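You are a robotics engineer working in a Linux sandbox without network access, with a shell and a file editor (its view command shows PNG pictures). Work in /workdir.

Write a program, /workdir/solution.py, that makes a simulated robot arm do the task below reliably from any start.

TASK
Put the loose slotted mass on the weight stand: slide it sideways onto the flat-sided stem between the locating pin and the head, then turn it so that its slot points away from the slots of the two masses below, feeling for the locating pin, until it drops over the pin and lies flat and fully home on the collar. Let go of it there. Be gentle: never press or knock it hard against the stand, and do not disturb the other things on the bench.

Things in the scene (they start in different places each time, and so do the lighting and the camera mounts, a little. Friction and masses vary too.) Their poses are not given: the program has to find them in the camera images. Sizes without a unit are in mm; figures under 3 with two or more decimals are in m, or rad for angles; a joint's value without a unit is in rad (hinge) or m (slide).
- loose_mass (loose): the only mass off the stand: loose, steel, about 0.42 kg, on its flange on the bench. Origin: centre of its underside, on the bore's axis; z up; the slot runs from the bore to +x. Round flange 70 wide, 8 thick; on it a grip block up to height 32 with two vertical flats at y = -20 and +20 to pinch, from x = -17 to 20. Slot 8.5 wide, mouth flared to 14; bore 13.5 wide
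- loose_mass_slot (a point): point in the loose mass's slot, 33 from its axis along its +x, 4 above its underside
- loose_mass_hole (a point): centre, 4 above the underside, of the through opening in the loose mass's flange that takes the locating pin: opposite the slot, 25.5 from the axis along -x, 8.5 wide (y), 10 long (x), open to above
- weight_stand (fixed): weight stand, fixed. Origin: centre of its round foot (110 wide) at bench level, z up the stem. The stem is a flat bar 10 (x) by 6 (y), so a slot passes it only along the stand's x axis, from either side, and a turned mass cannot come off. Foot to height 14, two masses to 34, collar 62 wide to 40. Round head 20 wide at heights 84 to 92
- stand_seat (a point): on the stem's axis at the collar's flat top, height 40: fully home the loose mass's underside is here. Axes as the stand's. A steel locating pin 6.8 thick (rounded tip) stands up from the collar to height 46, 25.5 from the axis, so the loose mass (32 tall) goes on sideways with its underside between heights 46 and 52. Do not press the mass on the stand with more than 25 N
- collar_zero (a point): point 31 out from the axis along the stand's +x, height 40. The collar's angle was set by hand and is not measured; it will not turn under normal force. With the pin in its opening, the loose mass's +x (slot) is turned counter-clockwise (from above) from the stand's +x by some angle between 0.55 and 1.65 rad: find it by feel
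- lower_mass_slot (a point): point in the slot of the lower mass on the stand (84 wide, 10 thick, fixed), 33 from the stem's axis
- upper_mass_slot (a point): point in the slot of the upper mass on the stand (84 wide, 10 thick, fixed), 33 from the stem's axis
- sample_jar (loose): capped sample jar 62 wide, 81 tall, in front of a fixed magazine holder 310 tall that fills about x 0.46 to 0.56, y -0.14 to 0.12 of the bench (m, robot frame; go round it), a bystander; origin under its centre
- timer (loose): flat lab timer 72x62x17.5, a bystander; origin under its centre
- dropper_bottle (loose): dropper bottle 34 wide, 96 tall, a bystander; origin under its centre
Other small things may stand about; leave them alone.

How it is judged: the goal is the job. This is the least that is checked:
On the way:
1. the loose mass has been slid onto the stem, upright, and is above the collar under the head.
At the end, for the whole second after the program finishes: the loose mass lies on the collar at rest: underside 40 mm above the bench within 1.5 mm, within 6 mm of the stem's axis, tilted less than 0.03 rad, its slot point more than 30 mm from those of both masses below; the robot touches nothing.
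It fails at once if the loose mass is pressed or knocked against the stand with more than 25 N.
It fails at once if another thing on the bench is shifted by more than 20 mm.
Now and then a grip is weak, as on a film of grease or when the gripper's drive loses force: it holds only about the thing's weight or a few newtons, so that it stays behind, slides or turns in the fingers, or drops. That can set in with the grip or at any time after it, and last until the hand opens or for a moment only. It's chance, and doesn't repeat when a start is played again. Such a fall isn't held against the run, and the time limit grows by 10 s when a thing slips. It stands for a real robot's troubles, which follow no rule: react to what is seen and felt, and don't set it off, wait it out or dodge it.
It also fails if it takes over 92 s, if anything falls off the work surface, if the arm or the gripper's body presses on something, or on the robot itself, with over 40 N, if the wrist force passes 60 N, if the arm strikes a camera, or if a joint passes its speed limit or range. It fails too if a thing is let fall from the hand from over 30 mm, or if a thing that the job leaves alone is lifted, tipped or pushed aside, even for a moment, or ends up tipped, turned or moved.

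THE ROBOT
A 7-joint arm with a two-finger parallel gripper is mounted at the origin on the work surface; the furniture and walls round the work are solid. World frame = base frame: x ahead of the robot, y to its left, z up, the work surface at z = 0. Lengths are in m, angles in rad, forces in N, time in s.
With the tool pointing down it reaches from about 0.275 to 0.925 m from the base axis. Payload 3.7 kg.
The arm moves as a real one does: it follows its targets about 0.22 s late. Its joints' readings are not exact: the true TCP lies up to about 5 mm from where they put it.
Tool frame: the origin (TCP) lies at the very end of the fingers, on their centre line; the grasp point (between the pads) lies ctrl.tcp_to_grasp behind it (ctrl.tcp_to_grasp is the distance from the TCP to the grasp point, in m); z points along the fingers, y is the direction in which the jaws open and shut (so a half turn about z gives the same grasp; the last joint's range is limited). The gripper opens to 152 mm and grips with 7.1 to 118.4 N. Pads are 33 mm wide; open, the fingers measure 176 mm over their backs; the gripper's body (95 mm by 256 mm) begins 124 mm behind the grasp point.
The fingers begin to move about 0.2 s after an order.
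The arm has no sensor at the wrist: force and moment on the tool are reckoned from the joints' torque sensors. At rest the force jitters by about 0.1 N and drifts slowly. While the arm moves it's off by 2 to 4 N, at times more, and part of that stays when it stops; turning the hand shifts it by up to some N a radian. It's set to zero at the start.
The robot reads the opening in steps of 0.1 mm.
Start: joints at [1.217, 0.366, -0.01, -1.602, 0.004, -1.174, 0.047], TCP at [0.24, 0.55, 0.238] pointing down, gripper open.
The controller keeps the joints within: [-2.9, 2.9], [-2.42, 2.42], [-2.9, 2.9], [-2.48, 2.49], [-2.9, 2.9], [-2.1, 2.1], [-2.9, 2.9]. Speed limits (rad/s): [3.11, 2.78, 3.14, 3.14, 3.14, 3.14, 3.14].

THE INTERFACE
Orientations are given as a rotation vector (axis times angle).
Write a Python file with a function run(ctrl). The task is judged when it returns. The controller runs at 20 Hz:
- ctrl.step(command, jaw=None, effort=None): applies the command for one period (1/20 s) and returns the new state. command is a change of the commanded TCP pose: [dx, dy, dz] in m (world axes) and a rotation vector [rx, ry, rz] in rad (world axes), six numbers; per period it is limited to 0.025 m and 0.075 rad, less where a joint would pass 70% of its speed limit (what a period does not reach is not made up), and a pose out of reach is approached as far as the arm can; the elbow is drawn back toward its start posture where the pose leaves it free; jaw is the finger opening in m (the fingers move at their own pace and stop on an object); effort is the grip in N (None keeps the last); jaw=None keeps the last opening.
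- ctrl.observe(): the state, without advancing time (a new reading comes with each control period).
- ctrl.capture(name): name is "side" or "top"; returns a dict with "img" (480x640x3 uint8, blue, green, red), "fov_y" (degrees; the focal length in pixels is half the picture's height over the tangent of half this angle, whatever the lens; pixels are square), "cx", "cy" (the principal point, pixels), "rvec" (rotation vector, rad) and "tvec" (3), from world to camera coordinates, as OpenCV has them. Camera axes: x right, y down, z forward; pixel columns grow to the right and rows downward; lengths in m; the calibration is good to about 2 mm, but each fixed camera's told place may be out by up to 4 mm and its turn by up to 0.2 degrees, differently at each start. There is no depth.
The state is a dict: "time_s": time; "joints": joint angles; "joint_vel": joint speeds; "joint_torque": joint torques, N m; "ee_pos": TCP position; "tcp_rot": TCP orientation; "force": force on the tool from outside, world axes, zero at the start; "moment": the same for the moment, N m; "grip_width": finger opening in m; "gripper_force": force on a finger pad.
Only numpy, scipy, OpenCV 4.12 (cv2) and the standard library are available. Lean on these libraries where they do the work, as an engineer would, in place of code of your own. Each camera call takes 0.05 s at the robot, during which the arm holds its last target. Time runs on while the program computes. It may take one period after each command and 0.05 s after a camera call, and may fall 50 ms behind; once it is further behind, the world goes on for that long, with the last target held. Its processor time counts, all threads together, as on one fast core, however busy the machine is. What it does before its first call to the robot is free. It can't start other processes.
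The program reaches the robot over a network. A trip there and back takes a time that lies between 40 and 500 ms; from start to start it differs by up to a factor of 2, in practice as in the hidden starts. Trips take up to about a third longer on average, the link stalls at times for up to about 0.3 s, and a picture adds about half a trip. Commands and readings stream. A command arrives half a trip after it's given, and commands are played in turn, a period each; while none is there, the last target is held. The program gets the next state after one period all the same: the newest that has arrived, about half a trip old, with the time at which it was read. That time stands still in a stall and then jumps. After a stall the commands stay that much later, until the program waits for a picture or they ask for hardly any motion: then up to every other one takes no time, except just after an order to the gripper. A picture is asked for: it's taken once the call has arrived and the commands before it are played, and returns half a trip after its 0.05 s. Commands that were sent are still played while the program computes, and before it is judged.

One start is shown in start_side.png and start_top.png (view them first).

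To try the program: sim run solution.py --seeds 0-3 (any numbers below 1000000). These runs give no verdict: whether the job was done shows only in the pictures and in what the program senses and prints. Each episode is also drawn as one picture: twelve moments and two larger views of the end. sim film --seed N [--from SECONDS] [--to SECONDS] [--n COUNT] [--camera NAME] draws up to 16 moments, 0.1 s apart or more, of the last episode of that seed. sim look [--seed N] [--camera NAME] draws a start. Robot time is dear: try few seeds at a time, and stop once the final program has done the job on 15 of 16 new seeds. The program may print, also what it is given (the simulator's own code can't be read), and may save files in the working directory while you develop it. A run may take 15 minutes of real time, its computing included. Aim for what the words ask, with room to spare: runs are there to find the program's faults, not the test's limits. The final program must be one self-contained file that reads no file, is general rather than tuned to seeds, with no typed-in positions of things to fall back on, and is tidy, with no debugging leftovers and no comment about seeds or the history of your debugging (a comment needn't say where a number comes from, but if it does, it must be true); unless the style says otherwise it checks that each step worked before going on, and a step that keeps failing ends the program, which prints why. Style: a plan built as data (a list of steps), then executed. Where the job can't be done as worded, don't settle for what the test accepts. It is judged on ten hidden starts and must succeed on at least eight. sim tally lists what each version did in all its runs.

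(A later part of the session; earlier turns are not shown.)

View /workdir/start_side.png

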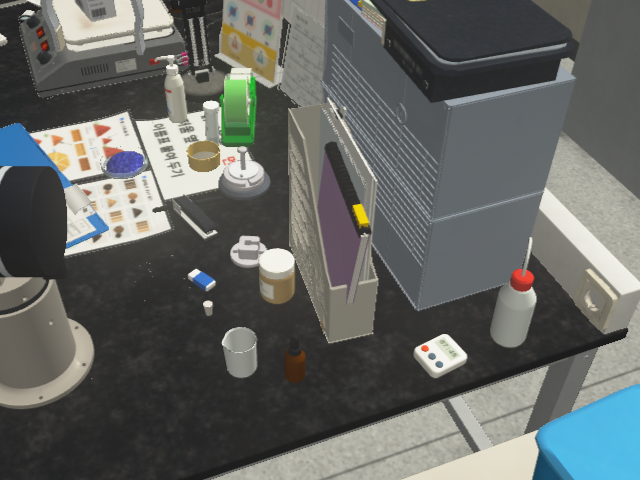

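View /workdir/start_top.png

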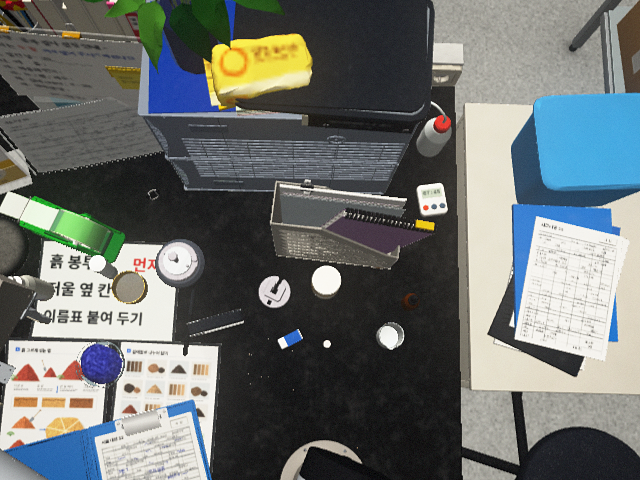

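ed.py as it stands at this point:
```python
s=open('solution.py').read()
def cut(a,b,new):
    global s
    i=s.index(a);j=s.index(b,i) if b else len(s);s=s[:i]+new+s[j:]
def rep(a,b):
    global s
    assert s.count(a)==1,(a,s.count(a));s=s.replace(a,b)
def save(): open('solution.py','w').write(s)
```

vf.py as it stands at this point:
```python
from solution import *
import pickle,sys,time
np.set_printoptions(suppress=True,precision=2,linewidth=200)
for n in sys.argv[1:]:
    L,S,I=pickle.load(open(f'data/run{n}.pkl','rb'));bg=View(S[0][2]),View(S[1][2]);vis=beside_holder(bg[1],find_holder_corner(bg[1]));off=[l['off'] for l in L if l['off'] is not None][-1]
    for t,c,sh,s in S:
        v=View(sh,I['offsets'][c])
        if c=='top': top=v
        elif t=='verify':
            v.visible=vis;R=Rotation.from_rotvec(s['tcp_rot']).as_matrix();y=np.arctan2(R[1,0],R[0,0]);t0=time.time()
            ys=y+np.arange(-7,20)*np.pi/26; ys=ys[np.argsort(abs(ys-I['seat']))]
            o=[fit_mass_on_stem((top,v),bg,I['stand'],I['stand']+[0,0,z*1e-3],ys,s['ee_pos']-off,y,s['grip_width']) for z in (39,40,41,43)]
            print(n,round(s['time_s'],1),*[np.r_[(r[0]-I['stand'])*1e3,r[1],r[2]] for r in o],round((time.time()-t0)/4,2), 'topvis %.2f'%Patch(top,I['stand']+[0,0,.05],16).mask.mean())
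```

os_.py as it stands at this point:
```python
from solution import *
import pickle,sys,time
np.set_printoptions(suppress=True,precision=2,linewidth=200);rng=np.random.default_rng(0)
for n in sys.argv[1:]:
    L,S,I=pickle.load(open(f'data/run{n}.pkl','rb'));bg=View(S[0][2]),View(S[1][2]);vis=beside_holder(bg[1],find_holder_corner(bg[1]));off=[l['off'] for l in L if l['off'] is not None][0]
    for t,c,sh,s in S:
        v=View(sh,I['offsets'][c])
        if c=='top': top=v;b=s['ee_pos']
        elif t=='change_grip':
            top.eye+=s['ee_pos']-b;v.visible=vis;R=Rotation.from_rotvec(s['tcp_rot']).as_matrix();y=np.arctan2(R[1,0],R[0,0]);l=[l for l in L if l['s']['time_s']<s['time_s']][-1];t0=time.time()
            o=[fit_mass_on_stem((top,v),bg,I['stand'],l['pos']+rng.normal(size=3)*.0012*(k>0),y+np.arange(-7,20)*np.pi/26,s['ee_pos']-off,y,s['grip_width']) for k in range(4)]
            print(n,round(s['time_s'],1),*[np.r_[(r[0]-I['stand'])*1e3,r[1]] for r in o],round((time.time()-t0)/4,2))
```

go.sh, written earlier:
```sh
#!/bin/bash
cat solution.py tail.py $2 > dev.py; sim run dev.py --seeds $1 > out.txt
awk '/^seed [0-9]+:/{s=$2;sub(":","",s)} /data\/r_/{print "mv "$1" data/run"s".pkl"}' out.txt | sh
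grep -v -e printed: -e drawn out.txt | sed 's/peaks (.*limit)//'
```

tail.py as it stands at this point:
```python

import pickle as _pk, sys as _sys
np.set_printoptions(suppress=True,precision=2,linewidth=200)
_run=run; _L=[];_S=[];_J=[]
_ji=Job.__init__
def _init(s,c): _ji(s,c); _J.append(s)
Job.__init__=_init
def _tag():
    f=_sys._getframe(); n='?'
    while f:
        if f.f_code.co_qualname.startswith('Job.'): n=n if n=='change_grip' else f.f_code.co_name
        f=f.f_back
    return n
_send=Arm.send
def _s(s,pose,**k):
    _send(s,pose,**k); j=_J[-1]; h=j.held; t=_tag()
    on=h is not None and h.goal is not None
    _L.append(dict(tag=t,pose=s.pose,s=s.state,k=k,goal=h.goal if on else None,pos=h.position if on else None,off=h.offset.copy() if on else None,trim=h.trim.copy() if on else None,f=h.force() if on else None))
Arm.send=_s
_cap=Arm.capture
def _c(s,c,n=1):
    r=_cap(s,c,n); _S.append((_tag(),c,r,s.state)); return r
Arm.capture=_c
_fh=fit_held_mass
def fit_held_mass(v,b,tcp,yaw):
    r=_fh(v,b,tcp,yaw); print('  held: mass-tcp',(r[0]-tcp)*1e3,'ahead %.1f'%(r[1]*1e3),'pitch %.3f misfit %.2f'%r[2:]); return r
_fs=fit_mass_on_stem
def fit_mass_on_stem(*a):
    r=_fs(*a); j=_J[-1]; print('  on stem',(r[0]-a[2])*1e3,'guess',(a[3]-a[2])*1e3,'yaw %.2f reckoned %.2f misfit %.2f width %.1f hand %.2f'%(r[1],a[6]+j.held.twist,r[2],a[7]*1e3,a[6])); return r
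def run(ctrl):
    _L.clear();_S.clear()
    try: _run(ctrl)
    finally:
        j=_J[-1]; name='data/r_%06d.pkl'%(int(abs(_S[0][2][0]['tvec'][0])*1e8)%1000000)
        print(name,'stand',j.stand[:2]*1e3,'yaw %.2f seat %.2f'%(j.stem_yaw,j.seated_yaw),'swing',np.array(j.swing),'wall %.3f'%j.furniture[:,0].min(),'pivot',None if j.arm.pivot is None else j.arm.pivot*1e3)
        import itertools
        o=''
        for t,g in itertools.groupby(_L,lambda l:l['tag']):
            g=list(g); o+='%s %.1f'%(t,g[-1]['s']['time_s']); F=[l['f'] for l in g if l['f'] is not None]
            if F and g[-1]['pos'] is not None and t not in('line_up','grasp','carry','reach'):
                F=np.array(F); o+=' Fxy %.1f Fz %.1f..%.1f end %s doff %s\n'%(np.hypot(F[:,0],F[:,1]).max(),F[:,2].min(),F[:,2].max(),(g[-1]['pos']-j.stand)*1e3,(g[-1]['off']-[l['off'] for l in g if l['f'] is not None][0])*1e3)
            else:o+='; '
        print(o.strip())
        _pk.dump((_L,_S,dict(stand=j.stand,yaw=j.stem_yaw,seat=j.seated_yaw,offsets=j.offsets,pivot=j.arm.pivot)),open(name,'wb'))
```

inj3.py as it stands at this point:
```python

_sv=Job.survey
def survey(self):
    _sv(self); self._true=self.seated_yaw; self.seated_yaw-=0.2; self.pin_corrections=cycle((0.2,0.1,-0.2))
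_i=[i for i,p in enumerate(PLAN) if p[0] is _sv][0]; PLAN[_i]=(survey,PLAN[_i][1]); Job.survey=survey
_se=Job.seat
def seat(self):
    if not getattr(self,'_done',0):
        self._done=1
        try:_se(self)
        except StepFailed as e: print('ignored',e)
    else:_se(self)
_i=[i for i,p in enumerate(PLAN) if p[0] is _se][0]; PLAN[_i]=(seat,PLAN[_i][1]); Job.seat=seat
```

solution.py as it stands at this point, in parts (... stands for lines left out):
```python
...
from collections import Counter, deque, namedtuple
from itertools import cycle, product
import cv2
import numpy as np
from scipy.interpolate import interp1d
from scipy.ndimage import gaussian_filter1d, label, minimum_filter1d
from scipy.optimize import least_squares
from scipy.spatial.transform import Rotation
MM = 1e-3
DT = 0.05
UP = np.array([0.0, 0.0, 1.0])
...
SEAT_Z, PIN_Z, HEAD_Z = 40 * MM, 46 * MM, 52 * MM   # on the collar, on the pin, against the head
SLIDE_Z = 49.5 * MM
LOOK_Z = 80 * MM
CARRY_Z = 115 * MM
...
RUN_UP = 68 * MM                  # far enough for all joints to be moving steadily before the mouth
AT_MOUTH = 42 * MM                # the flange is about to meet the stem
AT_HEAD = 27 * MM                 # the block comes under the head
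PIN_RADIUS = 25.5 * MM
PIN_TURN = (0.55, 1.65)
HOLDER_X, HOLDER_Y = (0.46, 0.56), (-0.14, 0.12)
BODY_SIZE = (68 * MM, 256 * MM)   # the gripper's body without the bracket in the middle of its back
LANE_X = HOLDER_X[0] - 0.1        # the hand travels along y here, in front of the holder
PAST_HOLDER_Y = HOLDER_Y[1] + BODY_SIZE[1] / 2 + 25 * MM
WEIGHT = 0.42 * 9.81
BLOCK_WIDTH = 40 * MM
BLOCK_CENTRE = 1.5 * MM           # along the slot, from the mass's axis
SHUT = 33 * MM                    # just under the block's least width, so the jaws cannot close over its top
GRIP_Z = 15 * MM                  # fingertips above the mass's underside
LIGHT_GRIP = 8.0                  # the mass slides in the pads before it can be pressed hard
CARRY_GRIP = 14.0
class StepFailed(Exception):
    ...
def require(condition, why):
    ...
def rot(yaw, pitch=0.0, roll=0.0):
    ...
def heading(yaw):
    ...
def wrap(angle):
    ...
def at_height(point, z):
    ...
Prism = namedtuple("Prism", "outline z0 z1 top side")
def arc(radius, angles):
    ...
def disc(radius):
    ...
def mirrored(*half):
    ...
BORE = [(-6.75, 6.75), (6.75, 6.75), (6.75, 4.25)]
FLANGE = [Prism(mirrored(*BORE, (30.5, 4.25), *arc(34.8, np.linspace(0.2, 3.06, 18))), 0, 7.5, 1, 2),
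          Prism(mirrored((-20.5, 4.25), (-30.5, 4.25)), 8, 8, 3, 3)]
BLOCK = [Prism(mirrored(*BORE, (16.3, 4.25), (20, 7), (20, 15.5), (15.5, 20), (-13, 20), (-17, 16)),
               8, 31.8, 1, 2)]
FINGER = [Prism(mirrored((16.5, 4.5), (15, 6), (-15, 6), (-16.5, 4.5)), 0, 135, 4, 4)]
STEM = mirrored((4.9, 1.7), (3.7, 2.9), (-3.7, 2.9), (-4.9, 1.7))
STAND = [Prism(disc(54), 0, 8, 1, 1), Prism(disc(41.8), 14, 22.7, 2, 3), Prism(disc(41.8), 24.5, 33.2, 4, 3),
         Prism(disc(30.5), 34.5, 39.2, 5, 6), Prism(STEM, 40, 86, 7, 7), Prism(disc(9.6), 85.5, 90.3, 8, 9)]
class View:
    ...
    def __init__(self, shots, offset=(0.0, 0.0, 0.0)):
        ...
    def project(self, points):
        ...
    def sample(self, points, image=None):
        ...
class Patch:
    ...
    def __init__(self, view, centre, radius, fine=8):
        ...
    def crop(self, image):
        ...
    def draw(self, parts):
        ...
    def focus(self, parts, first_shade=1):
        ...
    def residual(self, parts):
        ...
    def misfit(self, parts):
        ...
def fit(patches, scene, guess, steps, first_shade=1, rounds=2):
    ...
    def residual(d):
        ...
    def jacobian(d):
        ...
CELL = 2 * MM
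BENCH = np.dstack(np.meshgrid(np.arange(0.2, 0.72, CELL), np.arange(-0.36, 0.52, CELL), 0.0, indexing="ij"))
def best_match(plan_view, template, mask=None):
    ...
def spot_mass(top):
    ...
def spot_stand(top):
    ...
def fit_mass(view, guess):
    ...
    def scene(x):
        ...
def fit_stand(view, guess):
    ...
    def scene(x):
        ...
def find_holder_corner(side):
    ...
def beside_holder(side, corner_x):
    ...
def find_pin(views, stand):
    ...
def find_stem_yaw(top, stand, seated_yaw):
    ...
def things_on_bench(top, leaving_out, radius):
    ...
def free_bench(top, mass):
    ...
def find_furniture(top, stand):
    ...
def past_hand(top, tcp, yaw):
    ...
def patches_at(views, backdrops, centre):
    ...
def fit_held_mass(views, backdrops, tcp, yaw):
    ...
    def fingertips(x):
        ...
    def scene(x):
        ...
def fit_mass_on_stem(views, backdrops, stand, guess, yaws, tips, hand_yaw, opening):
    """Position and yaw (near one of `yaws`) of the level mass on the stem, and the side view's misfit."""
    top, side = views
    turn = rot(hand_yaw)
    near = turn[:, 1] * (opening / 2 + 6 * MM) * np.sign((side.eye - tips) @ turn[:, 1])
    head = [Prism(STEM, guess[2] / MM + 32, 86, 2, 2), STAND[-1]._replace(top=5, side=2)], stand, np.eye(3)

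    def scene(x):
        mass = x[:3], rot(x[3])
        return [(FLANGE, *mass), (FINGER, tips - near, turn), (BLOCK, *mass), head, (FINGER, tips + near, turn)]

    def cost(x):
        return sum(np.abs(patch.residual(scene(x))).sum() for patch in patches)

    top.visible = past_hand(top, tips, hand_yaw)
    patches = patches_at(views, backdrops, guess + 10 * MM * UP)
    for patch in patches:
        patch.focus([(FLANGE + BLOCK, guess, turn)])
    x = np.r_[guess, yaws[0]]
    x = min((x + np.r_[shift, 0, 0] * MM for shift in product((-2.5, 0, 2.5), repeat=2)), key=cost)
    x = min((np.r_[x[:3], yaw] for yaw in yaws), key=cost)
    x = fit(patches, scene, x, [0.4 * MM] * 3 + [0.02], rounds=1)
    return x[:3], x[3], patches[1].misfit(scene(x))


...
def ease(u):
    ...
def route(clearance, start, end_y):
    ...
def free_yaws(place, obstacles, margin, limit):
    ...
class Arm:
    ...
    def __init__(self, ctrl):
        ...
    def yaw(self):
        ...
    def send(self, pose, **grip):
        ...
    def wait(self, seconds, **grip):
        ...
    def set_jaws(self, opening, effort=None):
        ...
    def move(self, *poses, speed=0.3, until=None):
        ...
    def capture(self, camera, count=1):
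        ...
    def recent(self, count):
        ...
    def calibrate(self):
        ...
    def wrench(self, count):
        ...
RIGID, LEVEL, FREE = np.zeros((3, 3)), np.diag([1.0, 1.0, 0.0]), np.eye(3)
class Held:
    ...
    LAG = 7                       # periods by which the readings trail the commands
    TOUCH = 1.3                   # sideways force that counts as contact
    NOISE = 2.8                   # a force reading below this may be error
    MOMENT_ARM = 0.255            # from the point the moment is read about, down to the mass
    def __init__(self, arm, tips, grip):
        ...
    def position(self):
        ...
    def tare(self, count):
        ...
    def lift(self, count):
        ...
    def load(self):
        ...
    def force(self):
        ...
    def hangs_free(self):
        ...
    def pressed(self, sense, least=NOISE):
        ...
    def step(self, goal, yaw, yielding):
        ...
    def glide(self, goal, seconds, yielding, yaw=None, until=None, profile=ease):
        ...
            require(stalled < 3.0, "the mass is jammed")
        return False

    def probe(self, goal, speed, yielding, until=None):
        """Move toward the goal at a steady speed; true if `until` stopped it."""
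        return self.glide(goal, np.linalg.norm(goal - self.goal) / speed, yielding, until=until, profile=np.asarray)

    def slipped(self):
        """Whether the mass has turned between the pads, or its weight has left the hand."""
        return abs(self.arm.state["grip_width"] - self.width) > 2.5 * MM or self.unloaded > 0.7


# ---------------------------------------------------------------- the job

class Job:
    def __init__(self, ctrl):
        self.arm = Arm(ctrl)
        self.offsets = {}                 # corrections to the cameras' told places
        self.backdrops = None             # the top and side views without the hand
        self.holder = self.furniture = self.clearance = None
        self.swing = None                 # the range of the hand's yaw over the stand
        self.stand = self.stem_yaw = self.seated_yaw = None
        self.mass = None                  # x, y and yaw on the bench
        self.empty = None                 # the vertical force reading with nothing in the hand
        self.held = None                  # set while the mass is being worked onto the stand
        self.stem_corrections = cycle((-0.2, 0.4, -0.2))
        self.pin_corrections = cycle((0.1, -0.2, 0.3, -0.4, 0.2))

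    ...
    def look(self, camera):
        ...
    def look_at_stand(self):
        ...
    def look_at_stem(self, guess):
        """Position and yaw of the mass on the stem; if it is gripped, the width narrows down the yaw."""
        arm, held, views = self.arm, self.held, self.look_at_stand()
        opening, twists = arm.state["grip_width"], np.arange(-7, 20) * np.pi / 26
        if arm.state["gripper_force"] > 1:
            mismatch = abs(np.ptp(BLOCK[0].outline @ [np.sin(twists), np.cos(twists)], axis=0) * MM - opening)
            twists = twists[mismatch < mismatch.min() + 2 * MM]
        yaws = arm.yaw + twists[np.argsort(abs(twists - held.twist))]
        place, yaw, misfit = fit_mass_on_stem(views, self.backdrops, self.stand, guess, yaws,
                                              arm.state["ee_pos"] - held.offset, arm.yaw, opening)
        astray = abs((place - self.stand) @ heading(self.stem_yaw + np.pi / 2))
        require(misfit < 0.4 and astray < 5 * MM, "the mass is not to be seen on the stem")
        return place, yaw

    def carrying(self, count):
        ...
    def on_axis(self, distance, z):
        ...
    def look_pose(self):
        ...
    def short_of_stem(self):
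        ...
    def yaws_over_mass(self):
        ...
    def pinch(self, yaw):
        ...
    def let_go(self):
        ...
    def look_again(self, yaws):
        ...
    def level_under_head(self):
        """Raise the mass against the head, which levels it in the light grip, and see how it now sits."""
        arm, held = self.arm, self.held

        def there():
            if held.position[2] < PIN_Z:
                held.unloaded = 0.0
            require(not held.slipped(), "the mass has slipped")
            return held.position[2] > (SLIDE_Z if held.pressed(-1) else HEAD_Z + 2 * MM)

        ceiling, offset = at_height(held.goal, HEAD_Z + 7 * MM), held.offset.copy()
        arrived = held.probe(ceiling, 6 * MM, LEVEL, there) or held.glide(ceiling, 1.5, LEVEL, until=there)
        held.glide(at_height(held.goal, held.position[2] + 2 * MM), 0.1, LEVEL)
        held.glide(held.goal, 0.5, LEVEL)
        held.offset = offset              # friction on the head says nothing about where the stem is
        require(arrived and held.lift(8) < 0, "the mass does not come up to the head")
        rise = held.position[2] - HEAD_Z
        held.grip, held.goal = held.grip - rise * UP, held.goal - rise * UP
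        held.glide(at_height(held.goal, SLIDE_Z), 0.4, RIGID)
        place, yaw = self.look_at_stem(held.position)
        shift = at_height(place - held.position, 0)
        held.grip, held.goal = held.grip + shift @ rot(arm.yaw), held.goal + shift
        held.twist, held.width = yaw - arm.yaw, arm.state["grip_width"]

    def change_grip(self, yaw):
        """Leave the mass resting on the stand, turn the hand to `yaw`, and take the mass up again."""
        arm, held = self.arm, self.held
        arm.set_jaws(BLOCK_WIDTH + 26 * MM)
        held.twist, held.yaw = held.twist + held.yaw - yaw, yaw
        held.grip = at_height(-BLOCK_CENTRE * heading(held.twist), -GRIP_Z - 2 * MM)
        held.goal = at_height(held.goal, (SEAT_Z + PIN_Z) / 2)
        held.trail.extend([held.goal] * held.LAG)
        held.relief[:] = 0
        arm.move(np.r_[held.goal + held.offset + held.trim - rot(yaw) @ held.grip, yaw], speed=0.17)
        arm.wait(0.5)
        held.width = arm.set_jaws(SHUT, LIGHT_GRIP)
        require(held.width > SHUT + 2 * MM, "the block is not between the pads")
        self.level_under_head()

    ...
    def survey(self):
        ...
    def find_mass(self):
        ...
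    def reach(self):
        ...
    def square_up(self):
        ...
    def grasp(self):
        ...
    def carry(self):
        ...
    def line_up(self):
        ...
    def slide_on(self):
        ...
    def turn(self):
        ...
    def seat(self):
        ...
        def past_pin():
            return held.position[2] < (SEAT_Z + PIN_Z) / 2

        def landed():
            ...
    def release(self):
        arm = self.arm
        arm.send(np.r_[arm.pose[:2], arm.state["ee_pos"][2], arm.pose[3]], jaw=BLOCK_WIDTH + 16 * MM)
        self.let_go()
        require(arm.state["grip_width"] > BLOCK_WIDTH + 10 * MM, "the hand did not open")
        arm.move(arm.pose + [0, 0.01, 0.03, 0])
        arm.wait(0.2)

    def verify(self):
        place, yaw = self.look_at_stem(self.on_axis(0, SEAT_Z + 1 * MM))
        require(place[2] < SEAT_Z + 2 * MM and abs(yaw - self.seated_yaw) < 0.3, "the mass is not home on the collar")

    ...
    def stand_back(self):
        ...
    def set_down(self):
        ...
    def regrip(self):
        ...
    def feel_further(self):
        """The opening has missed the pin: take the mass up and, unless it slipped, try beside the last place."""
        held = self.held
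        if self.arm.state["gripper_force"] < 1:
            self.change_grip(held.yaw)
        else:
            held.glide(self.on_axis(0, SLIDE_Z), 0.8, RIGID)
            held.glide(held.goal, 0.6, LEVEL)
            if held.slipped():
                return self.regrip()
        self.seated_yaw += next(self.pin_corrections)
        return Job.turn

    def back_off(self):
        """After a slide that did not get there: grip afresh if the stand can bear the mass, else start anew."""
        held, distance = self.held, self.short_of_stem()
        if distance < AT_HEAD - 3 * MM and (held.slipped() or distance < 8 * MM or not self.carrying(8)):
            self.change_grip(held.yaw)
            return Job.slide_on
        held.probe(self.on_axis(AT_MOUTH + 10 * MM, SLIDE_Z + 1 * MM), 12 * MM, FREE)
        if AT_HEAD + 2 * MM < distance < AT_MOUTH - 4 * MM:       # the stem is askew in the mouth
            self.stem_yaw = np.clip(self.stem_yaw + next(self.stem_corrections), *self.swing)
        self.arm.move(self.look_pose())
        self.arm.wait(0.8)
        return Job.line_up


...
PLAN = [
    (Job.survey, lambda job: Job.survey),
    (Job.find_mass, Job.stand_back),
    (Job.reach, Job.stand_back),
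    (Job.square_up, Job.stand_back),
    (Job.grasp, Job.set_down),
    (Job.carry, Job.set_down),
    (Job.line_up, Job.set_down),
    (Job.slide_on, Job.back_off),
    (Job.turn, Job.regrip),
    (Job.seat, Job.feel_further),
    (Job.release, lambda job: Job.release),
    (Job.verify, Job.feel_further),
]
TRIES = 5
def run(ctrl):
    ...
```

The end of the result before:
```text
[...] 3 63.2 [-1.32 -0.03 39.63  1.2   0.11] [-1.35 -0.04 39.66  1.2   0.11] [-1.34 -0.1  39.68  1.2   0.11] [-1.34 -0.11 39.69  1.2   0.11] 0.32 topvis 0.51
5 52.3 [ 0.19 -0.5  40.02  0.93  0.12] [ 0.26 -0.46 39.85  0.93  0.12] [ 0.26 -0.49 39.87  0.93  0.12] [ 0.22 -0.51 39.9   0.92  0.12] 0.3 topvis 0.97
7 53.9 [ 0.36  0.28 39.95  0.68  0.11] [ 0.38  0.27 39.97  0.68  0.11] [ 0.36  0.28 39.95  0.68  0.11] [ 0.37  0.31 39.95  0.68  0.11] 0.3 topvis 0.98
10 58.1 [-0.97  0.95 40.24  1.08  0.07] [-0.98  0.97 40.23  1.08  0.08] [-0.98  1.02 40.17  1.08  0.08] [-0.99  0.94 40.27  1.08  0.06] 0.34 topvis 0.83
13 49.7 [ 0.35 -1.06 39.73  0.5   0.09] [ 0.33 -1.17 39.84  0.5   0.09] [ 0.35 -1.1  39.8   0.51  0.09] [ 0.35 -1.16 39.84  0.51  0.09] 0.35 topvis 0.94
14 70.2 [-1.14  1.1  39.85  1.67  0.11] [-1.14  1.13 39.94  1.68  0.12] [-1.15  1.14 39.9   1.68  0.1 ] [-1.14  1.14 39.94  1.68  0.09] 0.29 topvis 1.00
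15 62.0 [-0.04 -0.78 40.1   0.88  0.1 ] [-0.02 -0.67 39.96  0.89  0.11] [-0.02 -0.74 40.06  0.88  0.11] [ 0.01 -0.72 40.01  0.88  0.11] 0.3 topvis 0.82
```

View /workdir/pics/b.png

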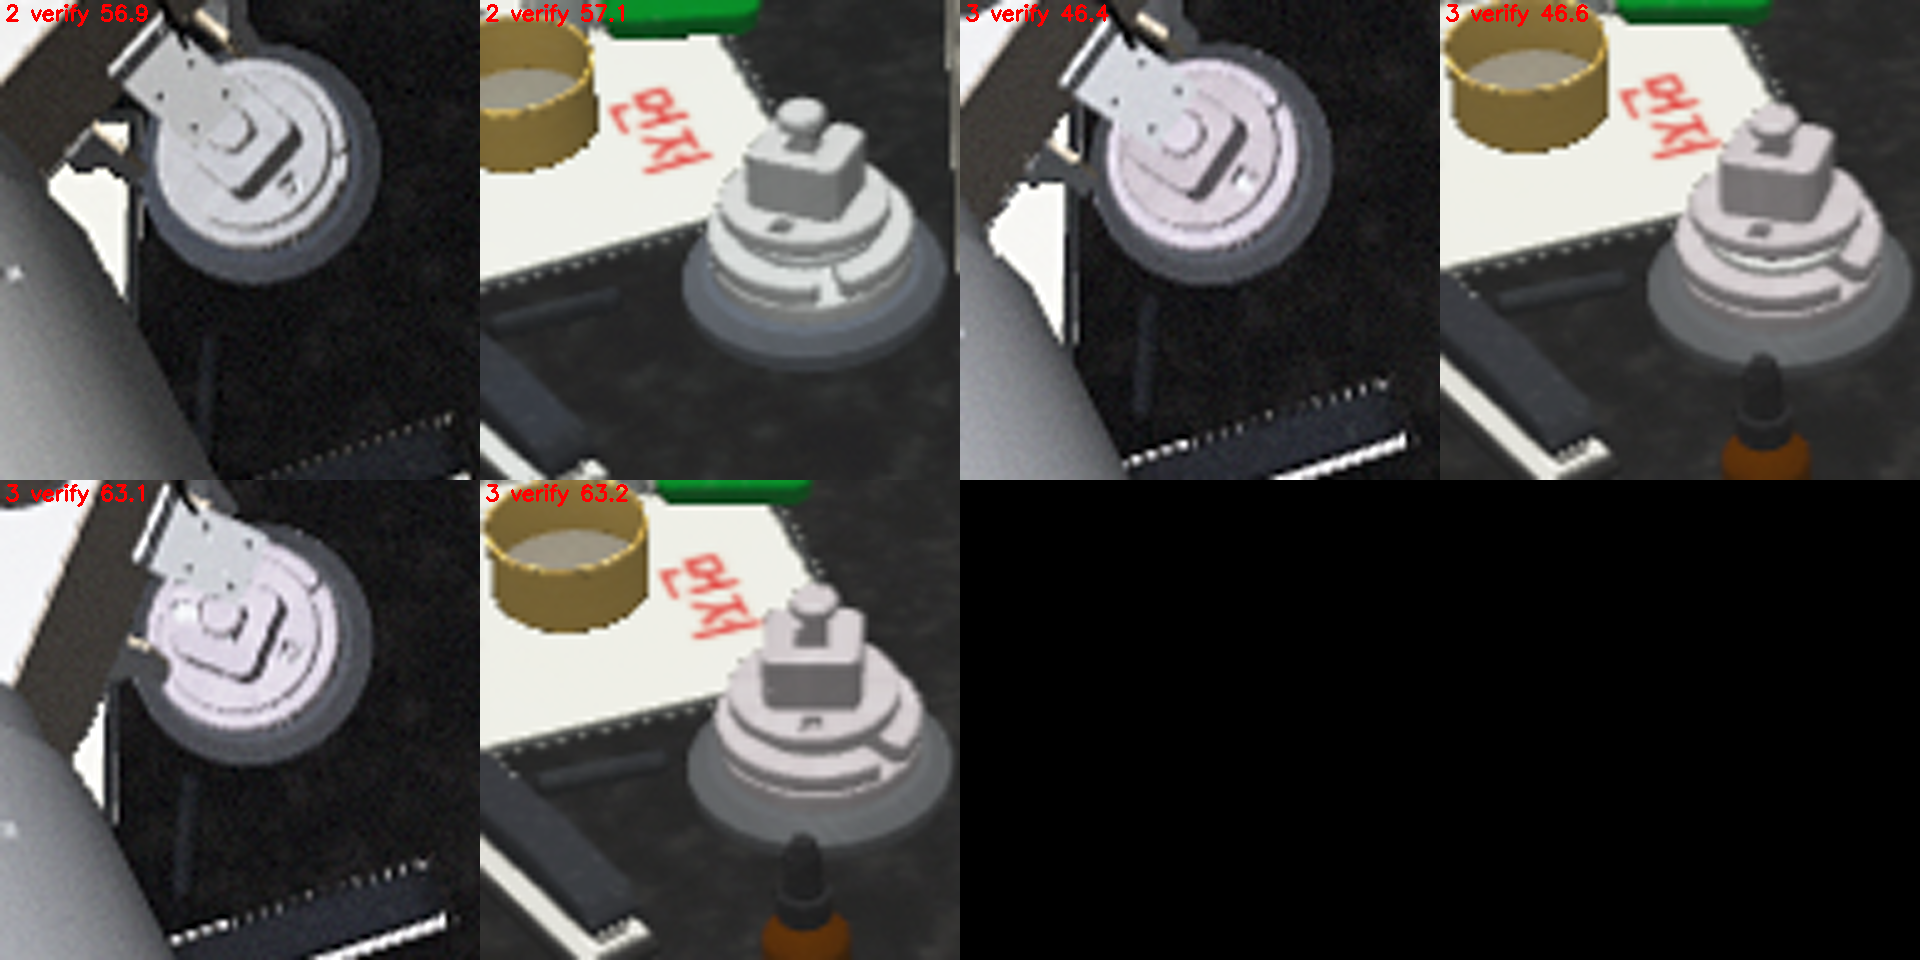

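```bash
cd /workdir && cat > vf2.py <<'E'
import solution
from solution import *
import pickle,sys
np.set_printoptions(suppress=True,precision=2,linewidth=200)
for n in (2,3,5,7,10,13,14,15):
    L,S,I=pickle.load(open(f'data/run{n}.pkl','rb'));bg=View(S[0][2]),View(S[1][2]);vis=beside_holder(bg[1],find_holder_corner(bg[1]))
    top=View(S[-2][2],I['offsets']['top']);side=View(S[-1][2],I['offsets']['side']);side.visible=vis
    o=[]
    for d in ([0,.01,.16],[-.01,.04,.22],[-.01,.05,.25],[0,.06,.24]):
        r=[]
        for y in (0,.4,.8,1.2,1.7):
            top.visible=past_hand(top,I['stand']+d,y); r.append(Patch(top,I['stand']+[0,0,.05],16).mask.mean())
        o.append(np.array(r))
    print(n,I['stand'],top.eye,*o)
    if n==2:
        for z in (39,41,43):
            r=fit_mass_on_stem((top,side),bg,I['stand'],I['stand']+[0,0,z*1e-3],[.8,.7,.9],I['stand']+[0,.04,.2],.84,.056); print((r[0]-I['stand'])*1e3,r[1:])
E
python3 vf2.py
```

View /workdir/start_side.png

```text
2 [0.48 0.28 0.  ] [0.23 0.06 1.37] [0.71 0.68 0.12 0.61 0.67] [0.74 1.   0.74 0.45 1.  ] [0.86 1.   0.88 0.65 1.  ] [1.   1.   0.96 0.81 1.  ]
[ 0.25  0.81 41.96] (np.float64(0.7699853332965549), np.float64(0.19051713504295023))
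[ 0.3   1.17 41.75] (np.float64(0.7181601269018903), np.float64(0.18820797858831334))
[-1.16 -2.93 45.17] (np.float64(0.7387019849441053), np.float64(0.19024832260714597))
3 [0.46 0.26 0.  ] [0.25 0.05 1.36] [0.58 0.62 0.23 0.48 0.64] [0.57 1.   0.81 0.25 1.  ] [0.67 1.   0.92 0.48 1.  ] [0.83 1.   0.95 0.68 1.  ]
5 [0.54 0.32 0.  ] [0.22 0.06 1.37] [0.9  0.71 0.17 0.78 0.76] [1.   1.   0.36 0.74 1.  ] [1.   1.   0.72 0.89 1.  ] [1.   1.   0.89 0.95 1.  ]
7 [0.52 0.32 0.  ] [0.25 0.07 1.34] [0.8  0.77 0.1  0.66 0.78] [0.88 1.   0.81 0.58 1.  ] [1.   1.   0.97 0.8  1.  ] [1.   1.   1.   0.91 1.  ]
10 [0.55 0.27 0.  ] [0.23 0.06 1.37] [0.93 0.56 0.29 0.84 0.61] [1.   1.   0.25 0.73 1.  ] [1.   1.   0.6  0.87 1.  ] [1.   1.   0.81 0.95 1.  ]
13 [0.55 0.32 0.  ] [0.24 0.04 1.35] [0.88 0.81 0.12 0.73 0.86] [0.99 1.   0.85 0.75 1.  ] [1.   1.   0.99 0.9  1.  ] [1.   1.   1.   0.98 1.  ]
14 [0.54 0.28 0.  ] [0.22 0.05 1.34] [0.91 0.63 0.23 0.81 0.68] [1.   1.   0.31 0.73 1.  ] [1.   1.   0.68 0.88 1.  ] [1.   1.   0.86 0.96 1.  ]
15 [0.53 0.32 0.  ] [0.23 0.04 1.34] [0.89 0.81 0.1  0.7  0.85] [0.97 1.   0.86 0.73 1.  ] [1.  1.  1.  0.9 1. ] [1.   1.   1.   0.97 1.  ]
```

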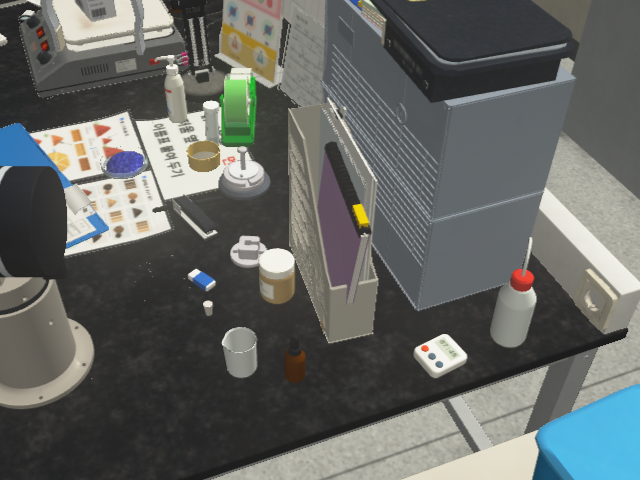

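```bash
cd /workdir && python3 - <<'E'
from ed import *
rep('''    """Position and yaw (near one of `yaws`) of the level mass on the stem, and the side view's misfit."""''',
'''    """Position, yaw (near one of `yaws`) and pitch of the mass on the stem, and the side view's misfit."""''')
rep("        mass = x[:3], rot(x[3])\n","        mass = x[:3], rot(*x[3:])\n")
rep('''    x = fit(patches, scene, x, [0.4 * MM] * 3 + [0.02], rounds=1)
    return x[:3], x[3], patches[1].misfit(scene(x))''','''    x = fit(patches, scene, np.r_[x, 0], [0.4 * MM] * 3 + [0.02, 0.015])
    return x[:3], x[3], x[4], patches[1].misfit(scene(x))''')
save()
E
sed -i 's/r\[1\],r\[2\]\]/r[1],r[2]*10,r[3]]/' vf.py; python3 vf.py 2 3 5 7 10 13 14 15; sed -i 's/for d in (.*):/for d in ([-.06,.1,.238],[-.08,.12,.238],[-.05,.08,.238]):/; s/\[0,.04,.2\]/[-.02,.05,.2]/' vf2.py; python3 vf2.py
```

```text
2 57.1 [-0.63  1.54 39.4   0.83  0.98  0.12] [-0.76  1.32 39.61  0.83  0.99  0.12] [-0.94  0.66 40.1   0.83  1.02  0.12] [-1.49 -0.93 41.38  0.83  1.02  0.12] 0.52 topvis 0.15
3 46.6 [-0.75 -0.2  42.3   0.99  1.13  0.12] [-0.87 -0.58 42.65  0.99  1.12  0.12] [-0.53  0.63 41.62  0.99  1.15  0.12] [-0.8  -0.4  42.48  0.99  1.12  0.12] 0.57 topvis 0.22
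3 63.2 [-1.36 -0.1  39.5   1.2   0.04  0.11] [-1.35 -0.06 39.62  1.2   0.02  0.11] [-1.36 -0.06 39.59  1.2   0.02  0.11] [-1.37 -0.05 39.57  1.2   0.02  0.11] 0.52 topvis 0.51
5 52.3 [ 0.36 -0.45 40.07  0.92 -0.08  0.12] [ 0.27 -0.46 40.    0.93 -0.05  0.12] [ 0.36 -0.46 40.09  0.92 -0.08  0.12] [ 0.39 -0.45 40.07  0.92 -0.09  0.12] 0.65 topvis 0.97
7 53.9 [ 0.38  0.22 40.01  0.68  0.01  0.11] [ 0.39  0.24 39.99  0.68  0.    0.11] [ 0.38  0.27 39.97  0.68 -0.    0.11] [ 0.36  0.27 39.98  0.68  0.02  0.11] 0.58 topvis 0.98
10 58.1 [-0.92  1.12 40.05  1.08 -0.04  0.07] [-0.95  1.07 40.13  1.08 -0.03  0.07] [-0.91  1.12 40.1   1.08 -0.06  0.07] [-0.96  0.97 40.31  1.08 -0.03  0.07] 0.5 topvis 0.83
13 49.7 [ 0.25 -1.03 39.56  0.51  0.06  0.1 ] [ 0.48 -1.12 40.09  0.51 -0.1   0.1 ] [ 0.39 -1.1  39.89  0.51 -0.03  0.1 ] [ 0.45 -1.23 40.09  0.51 -0.06  0.1 ] 0.53 topvis 0.94
14 70.2 [-1.11  1.19 39.86  1.67 -0.03  0.11] [-1.11  1.17 39.83  1.67 -0.    0.11] [-1.13  1.16 39.92  1.68 -0.03  0.1 ] [-1.11  1.11 39.87  1.68  0.01  0.11] 0.49 topvis 1.00
15 62.0 [ 0.01 -0.74 40.13  0.88 -0.03  0.11] [ 0.1  -0.56 40.01  0.88 -0.08  0.11] [ 0.04 -0.71 40.15  0.88 -0.05  0.11] [ 0.05 -0.67 40.04  0.88 -0.04  0.11] 0.49 topvis 0.82
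2 [0.48 0.28 0.  ] [0.23 0.06 1.37] [0.85 0.97 1.   0.94 1.  ] [1. 1. 1. 1. 1.] [0.53 0.97 1.   0.67 0.9 ]
[-2.2  -3.23 43.27] (np.float64(0.8296027194240654), np.float64(0.1010914589980733), np.float64(0.11741455131970804))
[-2.19 -3.19 43.2 ] (np.float64(0.8322235073692805), np.float64(0.10164215940017121), np.float64(0.11469285119773165))
[-2.17 -3.15 43.23] (np.float64(0.8276277892267491), np.float64(0.10114109505589025), np.float64(0.1136649291209005))
3 [0.46 0.26 0.  ] [0.25 0.05 1.36] [0.81 0.94 1.   0.85 1.  ] [1.   1.   1.   0.98 1.  ] [0.42 0.86 1.   0.54 0.83]
5 [0.54 0.32 0.  ] [0.22 0.06 1.37] [1. 1. 1. 1. 1.] [1. 1. 1. 1. 1.] [0.77 1.   1.   0.91 0.99]
7 [0.52 0.32 0.  ] [0.25 0.07 1.34] [1. 1. 1. 1. 1.] [1. 1. 1. 1. 1.] [0.72 1.   1.   0.88 0.97]
10 [0.55 0.27 0.  ] [0.23 0.06 1.37] [0.86 1.   1.   0.97 1.  ] [1. 1. 1. 1. 1.] [0.65 1.   1.   0.74 0.97]
13 [0.55 0.32 0.  ] [0.24 0.04 1.35] [1. 1. 1. 1. 1.] [1. 1. 1. 1. 1.] [0.84 1.   1.   0.98 1.  ]
14 [0.54 0.28 0.  ] [0.22 0.05 1.34] [0.92 1.   1.   0.99 1.  ] [1. 1. 1. 1. 1.] [0.72 1.   1.   0.86 0.99]
15 [0.53 0.32 0.  ] [0.23 0.04 1.34] [1. 1. 1. 1. 1.] [1. 1. 1. 1. 1.] [0.84 1.   1.   0.97 1.  ]
```

```bash
cd /workdir && diff v5.py solution.py; cat ed.py
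```

```text
374c374
<     """Position and yaw (near one of `yaws`) of the level mass on the stem, and the side view's misfit."""
---
>     """Position, yaw (near one of `yaws`) and pitch of the mass on the stem, and the side view's misfit."""
381c381
<         mass = x[:3], rot(x[3])
---
>         mass = x[:3], rot(*x[3:])
394,395c394,395
<     x = fit(patches, scene, x, [0.4 * MM] * 3 + [0.02], rounds=1)
<     return x[:3], x[3], patches[1].misfit(scene(x))
---
>     x = fit(patches, scene, np.r_[x, 0], [0.4 * MM] * 3 + [0.02, 0.015])
>     return x[:3], x[3], x[4], patches[1].misfit(scene(x))
463a464,475
>     def set_jaws(self, opening, effort=None):
>         """Work the fingers until they are at the opening or stand still on something; returns their width."""
>         began = self.state["time_s"]
>         self.wait(0.4, jaw=opening, effort=effort)
>         while self.state["time_s"] < began + 1.5:
>             width = self.state["grip_width"]
>             stopped = abs(width - self.readings[-3]["grip_width"]) < 0.3 * MM
>             if abs(width - opening) < 1.5 * MM or (stopped and width > opening and self.state["gripper_force"] > 1):
>                 break
>             self.send(self.pose)
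>         return self.state["grip_width"]
> 
693,694c705
<         arm.wait(0.7, jaw=SHUT, effort=CARRY_GRIP)
<         return arm.state["grip_width"]
---
>         return arm.set_jaws(SHUT, CARRY_GRIP)
700c711
<         arm.wait(0.5, jaw=min(opening, 2 * BLOCK_WIDTH))
---
>         arm.set_jaws(min(opening, 2 * BLOCK_WIDTH))
737c748
<         arm.wait(0.45, jaw=BLOCK_WIDTH + 26 * MM)
---
>         arm.set_jaws(BLOCK_WIDTH + 26 * MM)
745,746c756
<         arm.wait(0.6, jaw=SHUT, effort=LIGHT_GRIP)
<         held.width = arm.state["grip_width"]
---
>         held.width = arm.set_jaws(SHUT, LIGHT_GRIP)
928,930c938,945
<         released = self.arm.state["gripper_force"] < 1
<         if not released and self.held.slipped():
<             return self.regrip()
---
>         held = self.held
>         if self.arm.state["gripper_force"] < 1:
>             self.change_grip(held.yaw)
>         else:
>             held.glide(self.on_axis(0, SLIDE_Z), 0.8, RIGID)
>             held.glide(held.goal, 0.6, LEVEL)
>             if held.slipped():
>                 return self.regrip()
932,934d946
<         if released:
<             return self.regrip()
<         self.held.glide(self.on_axis(0, SLIDE_Z), 0.8, LEVEL)
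s=open('solution.py').read()
def cut(a,b,new):
    global s
    i=s.index(a);j=s.index(b,i) if b else len(s);s=s[:i]+new+s[j:]
def rep(a,b):
    global s
    assert s.count(a)==1,(a,s.count(a));s=s.replace(a,b)
def save(): open('solution.py','w').write(s)
```

```bash
cd /workdir && python3 - <<'E'
from ed import *
rep('''"""Position and yaw of the mass on the stem; if it is gripped, the width narrows down the yaw."""''','''"""Position, yaw and pitch of the mass on the stem; if it is gripped, the width narrows down the yaw."""''')
rep('''        place, yaw, misfit = fit_mass_on_stem(views, self.backdrops, self.stand, guess, yaws,
                                              arm.state["ee_pos"] - held.offset, arm.yaw, opening)''','''        place, yaw, pitch, misfit = fit_mass_on_stem(views, self.backdrops, self.stand, guess, yaws,
                                                     arm.state["ee_pos"] - held.offset, arm.yaw, opening)''')
rep("        return place, yaw\n","        return place, yaw, pitch\n")
rep("        place, yaw = self.look_at_stem(held.position)","        place, yaw, _ = self.look_at_stem(held.position)")
rep('''        place, yaw = self.look_at_stem(self.on_axis(0, SEAT_Z + 1 * MM))
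        require(place[2] < SEAT_Z + 2 * MM and abs(yaw - self.seated_yaw) < 0.3, "the mass is not home on the collar")
''','''        place, yaw, pitch = self.look_at_stem(self.on_axis(0, SEAT_Z + 1 * MM))
        require(abs(pitch) < 0.03, "the mass hangs tilted on the pin")
        require(place[2] < SEAT_Z + 1.5 * MM and abs(yaw - self.seated_yaw) < 0.3, "the mass is not home on the collar")
''')
rep('''        arm.move(arm.pose + [0, 0.01, 0.03, 0])
''','''        arm.move(arm.pose + [0, 0, 0.07, 0], arm.pose + [-0.06, 0.1, 0.11, 0])    # out of the top camera's way
''')
rep('''        arm.move(np.r_[held.goal + held.offset + held.trim - rot(yaw) @ held.grip, yaw], speed=0.17)
''','''        x, y, z = held.goal + held.offset + held.trim - rot(yaw) @ held.grip
        arm.move([x, y, min(arm.pose[2], CARRY_Z + GRIP_Z), yaw], [x, y, z, yaw], speed=0.17)
''')
rep('''            return held.position[2] < (SEAT_Z + PIN_Z) / 2
''','''            return held.position[2] < SEAT_Z + 2 * MM     # tipped between pin and collar, it stops 3 mm up
''')
rep("cycle((0.1, -0.2, 0.3, -0.4, 0.2))","cycle((0.0, 0.1, -0.2, 0.3, -0.2))")
cut('''        """The opening has missed the pin''','''    def back_off''','''        """The opening has missed the pin: take the mass up and level it, then try again, and after that beside."""
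        held, state = self.held, self.arm.state
        if state["gripper_force"] < 1 or held.turned_in_pads() or held.position[2] > PIN_Z:
            self.change_grip(held.yaw)
        else:
            self.level_under_head()
        self.seated_yaw += next(self.pin_corrections)
        return Job.turn

''')
rep('''    def slipped(self):
        """Whether the mass has turned between the pads, or its weight has left the hand."""
        return abs(self.arm.state["grip_width"] - self.width) > 2.5 * MM or self.unloaded > 0.7
''','''    def turned_in_pads(self):
        return abs(self.arm.state["grip_width"] - self.width) > 2.5 * MM

    def slipped(self):
        """Whether the mass has turned between the pads, or its weight has left the hand."""
        return self.turned_in_pads() or self.unloaded > 0.7
''')
save()
s=open('tail.py').read()
s=s.replace("'yaw %.2f reckoned %.2f misfit %.2f width %.1f hand %.2f'%(r[1],a[6]+j.held.twist,r[2],","'yaw %.2f reckoned %.2f pitch %.3f misfit %.2f width %.1f hand %.2f'%(r[1],a[6]+j.held.twist,r[2],r[3],")
open('tail.py','w').write(s)
import pickle,numpy as np
for n in (3,5,7,10,13,14,15):
    L,S,I=pickle.load(open(f'data/run{n}.pkl','rb')); print(n,round([l for l in L if l['tag']=='seat'][-1]['pos'][2]*1e3,1))
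E
sed -i 's/1e3,r\[1\]\]/1e3,r[1],r[2]]/' os_.py; python3 os_.py 3 5 7 10 13 14 15
```

View /workdir/start_top.png

```text
3 40.6
5 40.6
7 40.3
10 40.9
13 40.1
14 40.7
15 40.3
3 53.3 [ 1.49  2.18 51.42  0.94  0.01] [ 1.46  2.07 51.49  0.94  0.01] [ 1.5   2.41 51.16  0.94  0.01] [ 1.51  2.2  51.48  0.94  0.  ] 0.48
5 41.2 [ 1.54 -0.15 50.76  0.4  -0.04] [ 1.68  0.04 50.76  0.4  -0.05] [ 1.76 -0.03 50.92  0.39 -0.05] [ 1.82  0.01 50.83  0.39 -0.05] 0.54
7 42.5 [-1.49 -0.01 52.29  0.39  0.04] [-1.55 -0.15 52.41  0.39  0.04] [-1.62  0.02 52.17  0.4   0.05] [-1.57 -0.06 52.28  0.4   0.05] 0.49
7 42.9 [ 1.91  1.7  51.75  1.89  0.01] [ 0.62  0.06 52.99  0.4   0.  ] [ 0.64  0.12 52.85  0.4   0.  ] [ 0.66 -0.07 53.13  0.39 -0.  ] 0.53
10 37.6 [-0.51  0.48 52.3   0.29 -0.  ] [-0.42  0.47 52.37  0.3  -0.01] [-0.19  0.78 52.38  0.31 -0.02] [-0.46  0.33 52.58  0.29 -0.01] 0.43
10 47.9 [ 1.09 -0.68 52.85 -1.02 -0.04] [ 1.11 -0.31 51.65  0.79  0.  ] [ 1.14 -0.53 52.46 -1.03 -0.03] [ 1.18 -0.54 52.62 -1.02 -0.04] 0.48
10 48.3 [ 1.   -0.53 50.19  0.74 -0.02] [ 1.11 -0.62 50.62  0.74 -0.03] [ 1.   -0.38 50.62 -0.99 -0.05] [ 0.97 -0.5  50.46 -1.02 -0.04] 0.47
13 38.5 [-0.28  1.94 49.93  0.21  0.02] [-0.19  1.68 50.26  0.21  0.01] [-0.31  1.86 49.97  0.21  0.02] [-0.07  1.58 50.42  0.2   0.  ] 0.5
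14 47.1 [ 0.05  1.49 48.47  0.36  0.04] [ 0.05  1.42 48.64  0.36  0.04] [ 0.55  1.38 50.18  0.35 -0.02] [ 0.31  0.92 50.36  0.34 -0.02] 0.51
14 59.7 [ 0.25  0.49 53.01  1.34  0.  ] [ 0.23  0.46 53.16  1.33  0.  ] [ 0.22  0.36 53.23  1.34  0.01] [ 0.26  0.45 52.89  1.34  0.01] 0.52
15 50.9 [ 0.86 -0.94 51.75  0.45  0.03] [ 0.83 -0.88 51.85  0.45  0.03] [ 0.82 -0.8  51.59  0.45  0.03] [ 0.72 -0.94 51.82  0.47  0.03] 0.53
```

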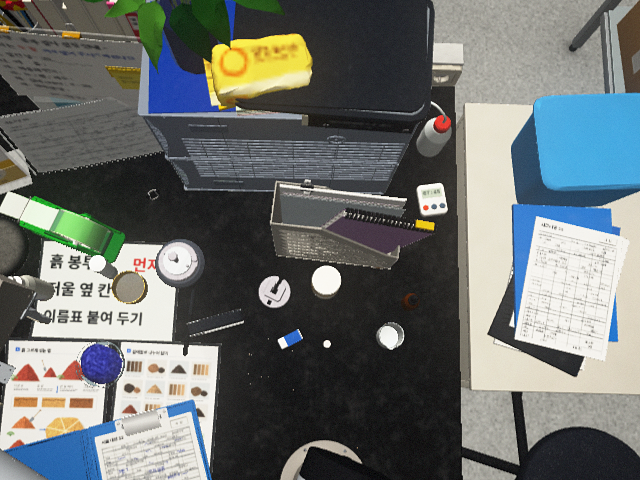

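```bash
cd /workdir && sed 's/from solution/from v5/' os_.py > os5.py && python3 os5.py 5 7 13 14 15; ./go.sh 2 inj1.py; sed -i 's/cycle((0.2,0.1,-0.2))/cycle((0.2,0,0.1))/' inj3.py; ./go.sh 13 inj3.py
```

```text
5 41.2 [ 1.1   0.09 49.83  0.42  0.13] [ 1.05 -0.24 50.01  0.42  0.14] [ 1.12 -0.02 49.88  0.42  0.14] [ 1.12  0.13 49.7   0.42  0.14] 0.35
7 42.5 [-0.91  0.2  52.78  0.36  0.12] [-0.95  0.1  52.86  0.35  0.12] [-1.   -0.15 53.13  0.36  0.12] [-0.87  0.32 52.66  0.36  0.12] 0.36
7 42.9 [ 2.11  2.84 51.12  1.93  0.17] [ 0.65  0.09 52.9   0.4   0.13] [ 0.65  0.23 52.79  0.4   0.12] [ 0.62  0.08 52.93  0.4   0.12] 0.36
13 38.5 [-0.    1.9  50.14  0.2   0.12] [-0.07  1.65 50.41  0.2   0.12] [-0.15  1.19 50.91  0.21  0.11] [ 0.01  2.05 49.96  0.19  0.12] 0.39
14 47.1 [ 0.24  1.01 49.98  0.35  0.16] [ 0.23  0.96 50.    0.35  0.15] [-0.06  0.3  50.53  0.35  0.15] [ 0.46  1.4  49.56  0.36  0.16] 0.32
14 59.7 [ 0.27  0.42 53.05  1.33  0.12] [ 0.22  0.37 53.25  1.33  0.12] [ 0.27  0.36 53.19  1.33  0.11] [ 0.29  0.48 53.09  1.33  0.1 ] 0.3
15 50.9 [ 1.16 -0.85 52.49  0.45  0.16] [ 1.19 -0.91 52.5   0.45  0.15] [ 1.15 -0.95 52.54  0.45  0.16] [ 1.18 -0.72 52.37  0.45  0.15] 0.34
seed 2: ran (74.03 s, 4.05 s of it while the program computed)
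  : {'wrist_N': 20.04, 'joint_speed': 0.25}
      held: mass-tcp [ -1.41  10.09 -15.27] ahead -6.9 pitch -0.006 misfit 0.11
    seat failed at 42.6 s: the mass does not drop over the pin
      on stem [ 1.89  1.93 52.92] guess [ 0.24  1.02 52.33] yaw 0.94 reckoned 0.94 pitch -0.049 misfit 0.16 width 39.9 hand 0.94
    seat failed at 51.0 s: the mass does not drop over the pin
      on stem [ 0.79  0.39 50.86] guess [ 2.3   0.52 52.25] yaw 0.90 reckoned 0.94 pitch -0.000 misfit 0.18 width 40.0 hand 0.94
    seat failed at 59.0 s: the mass does not drop over the pin
      on stem [ 1.66  1.42 52.5 ] guess [ 0.12  0.18 52.06] yaw 1.06 reckoned 1.04 pitch 0.015 misfit 0.17 width 39.9 hand 1.08
      on stem [ 0.53  1.86 40.08] guess [ 0.  0. 41.] yaw 0.84 reckoned 0.84 pitch -0.010 misfit 0.11 width 56.0 hand 0.86
    The mass is seated on the collar.
    data/r_235512.pkl stand [481.73 278.81] yaw -0.25 seat 0.84 swing [-2.1  2.1] wall 0.632 pivot [  6.37  59.72 -13.53]
    reach 5.2; square_up 11.9; grasp 18.9; carry 21.7; line_up 25.2; slide_on 35.4 Fxy 0.4 Fz -0.0..0.1 end [-0.54  0.14 49.5 ] doff [0. 0. 0.]
    turn 40.5 Fxy 1.7 Fz -0.0..0.1 end [ 0.8  -0.78 49.57] doff [0. 0. 0.]
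    seat 42.6 Fxy 4.4 Fz -0.2..6.3 end [ 0.46  0.44 45.32] doff [0. 0. 0.]
    feel_further 45.7 Fxy 2.2 Fz -7.9..6.8 end [ 0.24  1.02 52.33] doff [0. 0. 0.]
    turn 47.6 Fxy 6.6 Fz -2.3..1.3 end [-0.96  0.34 48.79] doff [0. 0. 0.]
    seat 51.0 Fxy 4.1 Fz -0.5..9.8 end [-0.12 -0.43 42.12] doff [0.76 1.32 0.  ]
    feel_further 54.2 Fxy 6.2 Fz -9.8..16.0 end [ 2.3   0.52 52.25] doff [-0.05 -0.03  0.  ]
    turn 56.6 Fxy 9.9 Fz -0.8..6.4 end [ 0.74 -0.49 47.93] doff [0. 0. 0.]
    seat 59.0 Fxy 5.6 Fz -0.0..9.7 end [-0.81 -0.47 44.03] doff [0.72 0.83 0.  ]
    feel_further 61.8 Fxy 4.1 Fz -7.4..15.5 end [ 0.12  0.18 52.06] doff [0. 0. 0.]
    turn 64.6 Fxy 8.6 Fz -6.2..4.9 end [-1.24 -1.27 48.14] doff [-0.09 -0.06  0.  ]
    seat 68.1 Fxy 9.1 Fz -0.2..4.8 end [ 0.48  0.55 41.9 ] doff [-0.56 -0.08  0.  ]
    release 71.7 Fxy 1.2 Fz 0.1..5.5 end [-59.42  98.96 216.95] doff [0. 0. 0.]
1 run
seed 13: ran (67.94 s, 3.85 s of it while the program computed)
  : {'wrist_N': 20.96, 'joint_speed': 0.2}
      held: mass-tcp [ -1.59   6.09 -14.26] ahead -6.8 pitch 0.000 misfit 0.17
      on stem [-1.12  0.82 51.83] guess [-0.25 -0.21 52.05] yaw 0.05 reckoned 0.03 pitch 0.043 misfit 0.10 width 48.4 hand -0.52
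    ignored the mass does not drop over the pin
      on stem [-1.14 -0.61 43.76] guess [ 0.  0. 41.] yaw 0.32 reckoned 0.33 pitch 0.094 misfit 0.12 width 64.5 hand -0.23
    verify failed at 47.8 s: the mass hangs tilted on the pin
      on stem [ 1.89 -0.34 52.72] guess [ 0.08  0.43 51.98] yaw 0.31 reckoned 0.33 pitch -0.033 misfit 0.11 width 48.4 hand -0.24
      on stem [-1.16 -0.37 40.04] guess [ 0.  0. 41.] yaw 0.53 reckoned 0.53 pitch -0.003 misfit 0.10 width 64.4 hand -0.02
    The mass is seated on the collar.
    data/r_446565.pkl stand [547.7 319.7] yaw -0.16 seat 0.53 swing [-0.88  0.31] wall 0.630 pivot [-160.11    0.15    5.47]
    reach 5.4; grasp 11.2; carry 14.3; line_up 17.9; slide_on 28.5 Fxy 0.1 Fz -0.1..0.1 end [-0.76  0.13 49.5 ] doff [0. 0. 0.]
    turn 31.5 Fxy 5.0 Fz -1.8..0.1 end [ 0.35 -0.26 46.98] doff [0. 0. 0.]
    change_grip 37.6 Fxy 2.1 Fz -6.1..6.2 end [-0.25 -0.21 52.05] doff [0. 0. 0.]
    turn 40.6 Fxy 1.4 Fz -0.9..0.1 end [ 0.16  0.2  49.81] doff [-0.29  0.08  0.  ]
    seat 43.6 Fxy 4.5 Fz -1.7..7.6 end [-0.05 -0.06 42.64] doff [ 0.94 -0.39  0.  ]
    release 47.3 Fxy 5.4 Fz 1.1..11.8 end [-58.53  98.93 221.18] doff [0. 0. 0.]
    change_grip 54.3 Fxy 5.0 Fz -6.7..7.5 end [ 0.08  0.43 51.98] doff [0. 0. 0.]
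    turn 56.9 Fxy 7.3 Fz -2.4..2.7 end [ 0.42  0.14 49.64] doff [0. 0. 0.]
    seat 61.9 Fxy 2.4 Fz -0.3..3.7 end [-0.27 -0.25 39.8 ] doff [0. 0. 0.]
    release 65.5 Fxy 2.4 Fz 0.8..8.8 end [-55.02  91.25 216.15] doff [0. 0. 0.]
1 run
```

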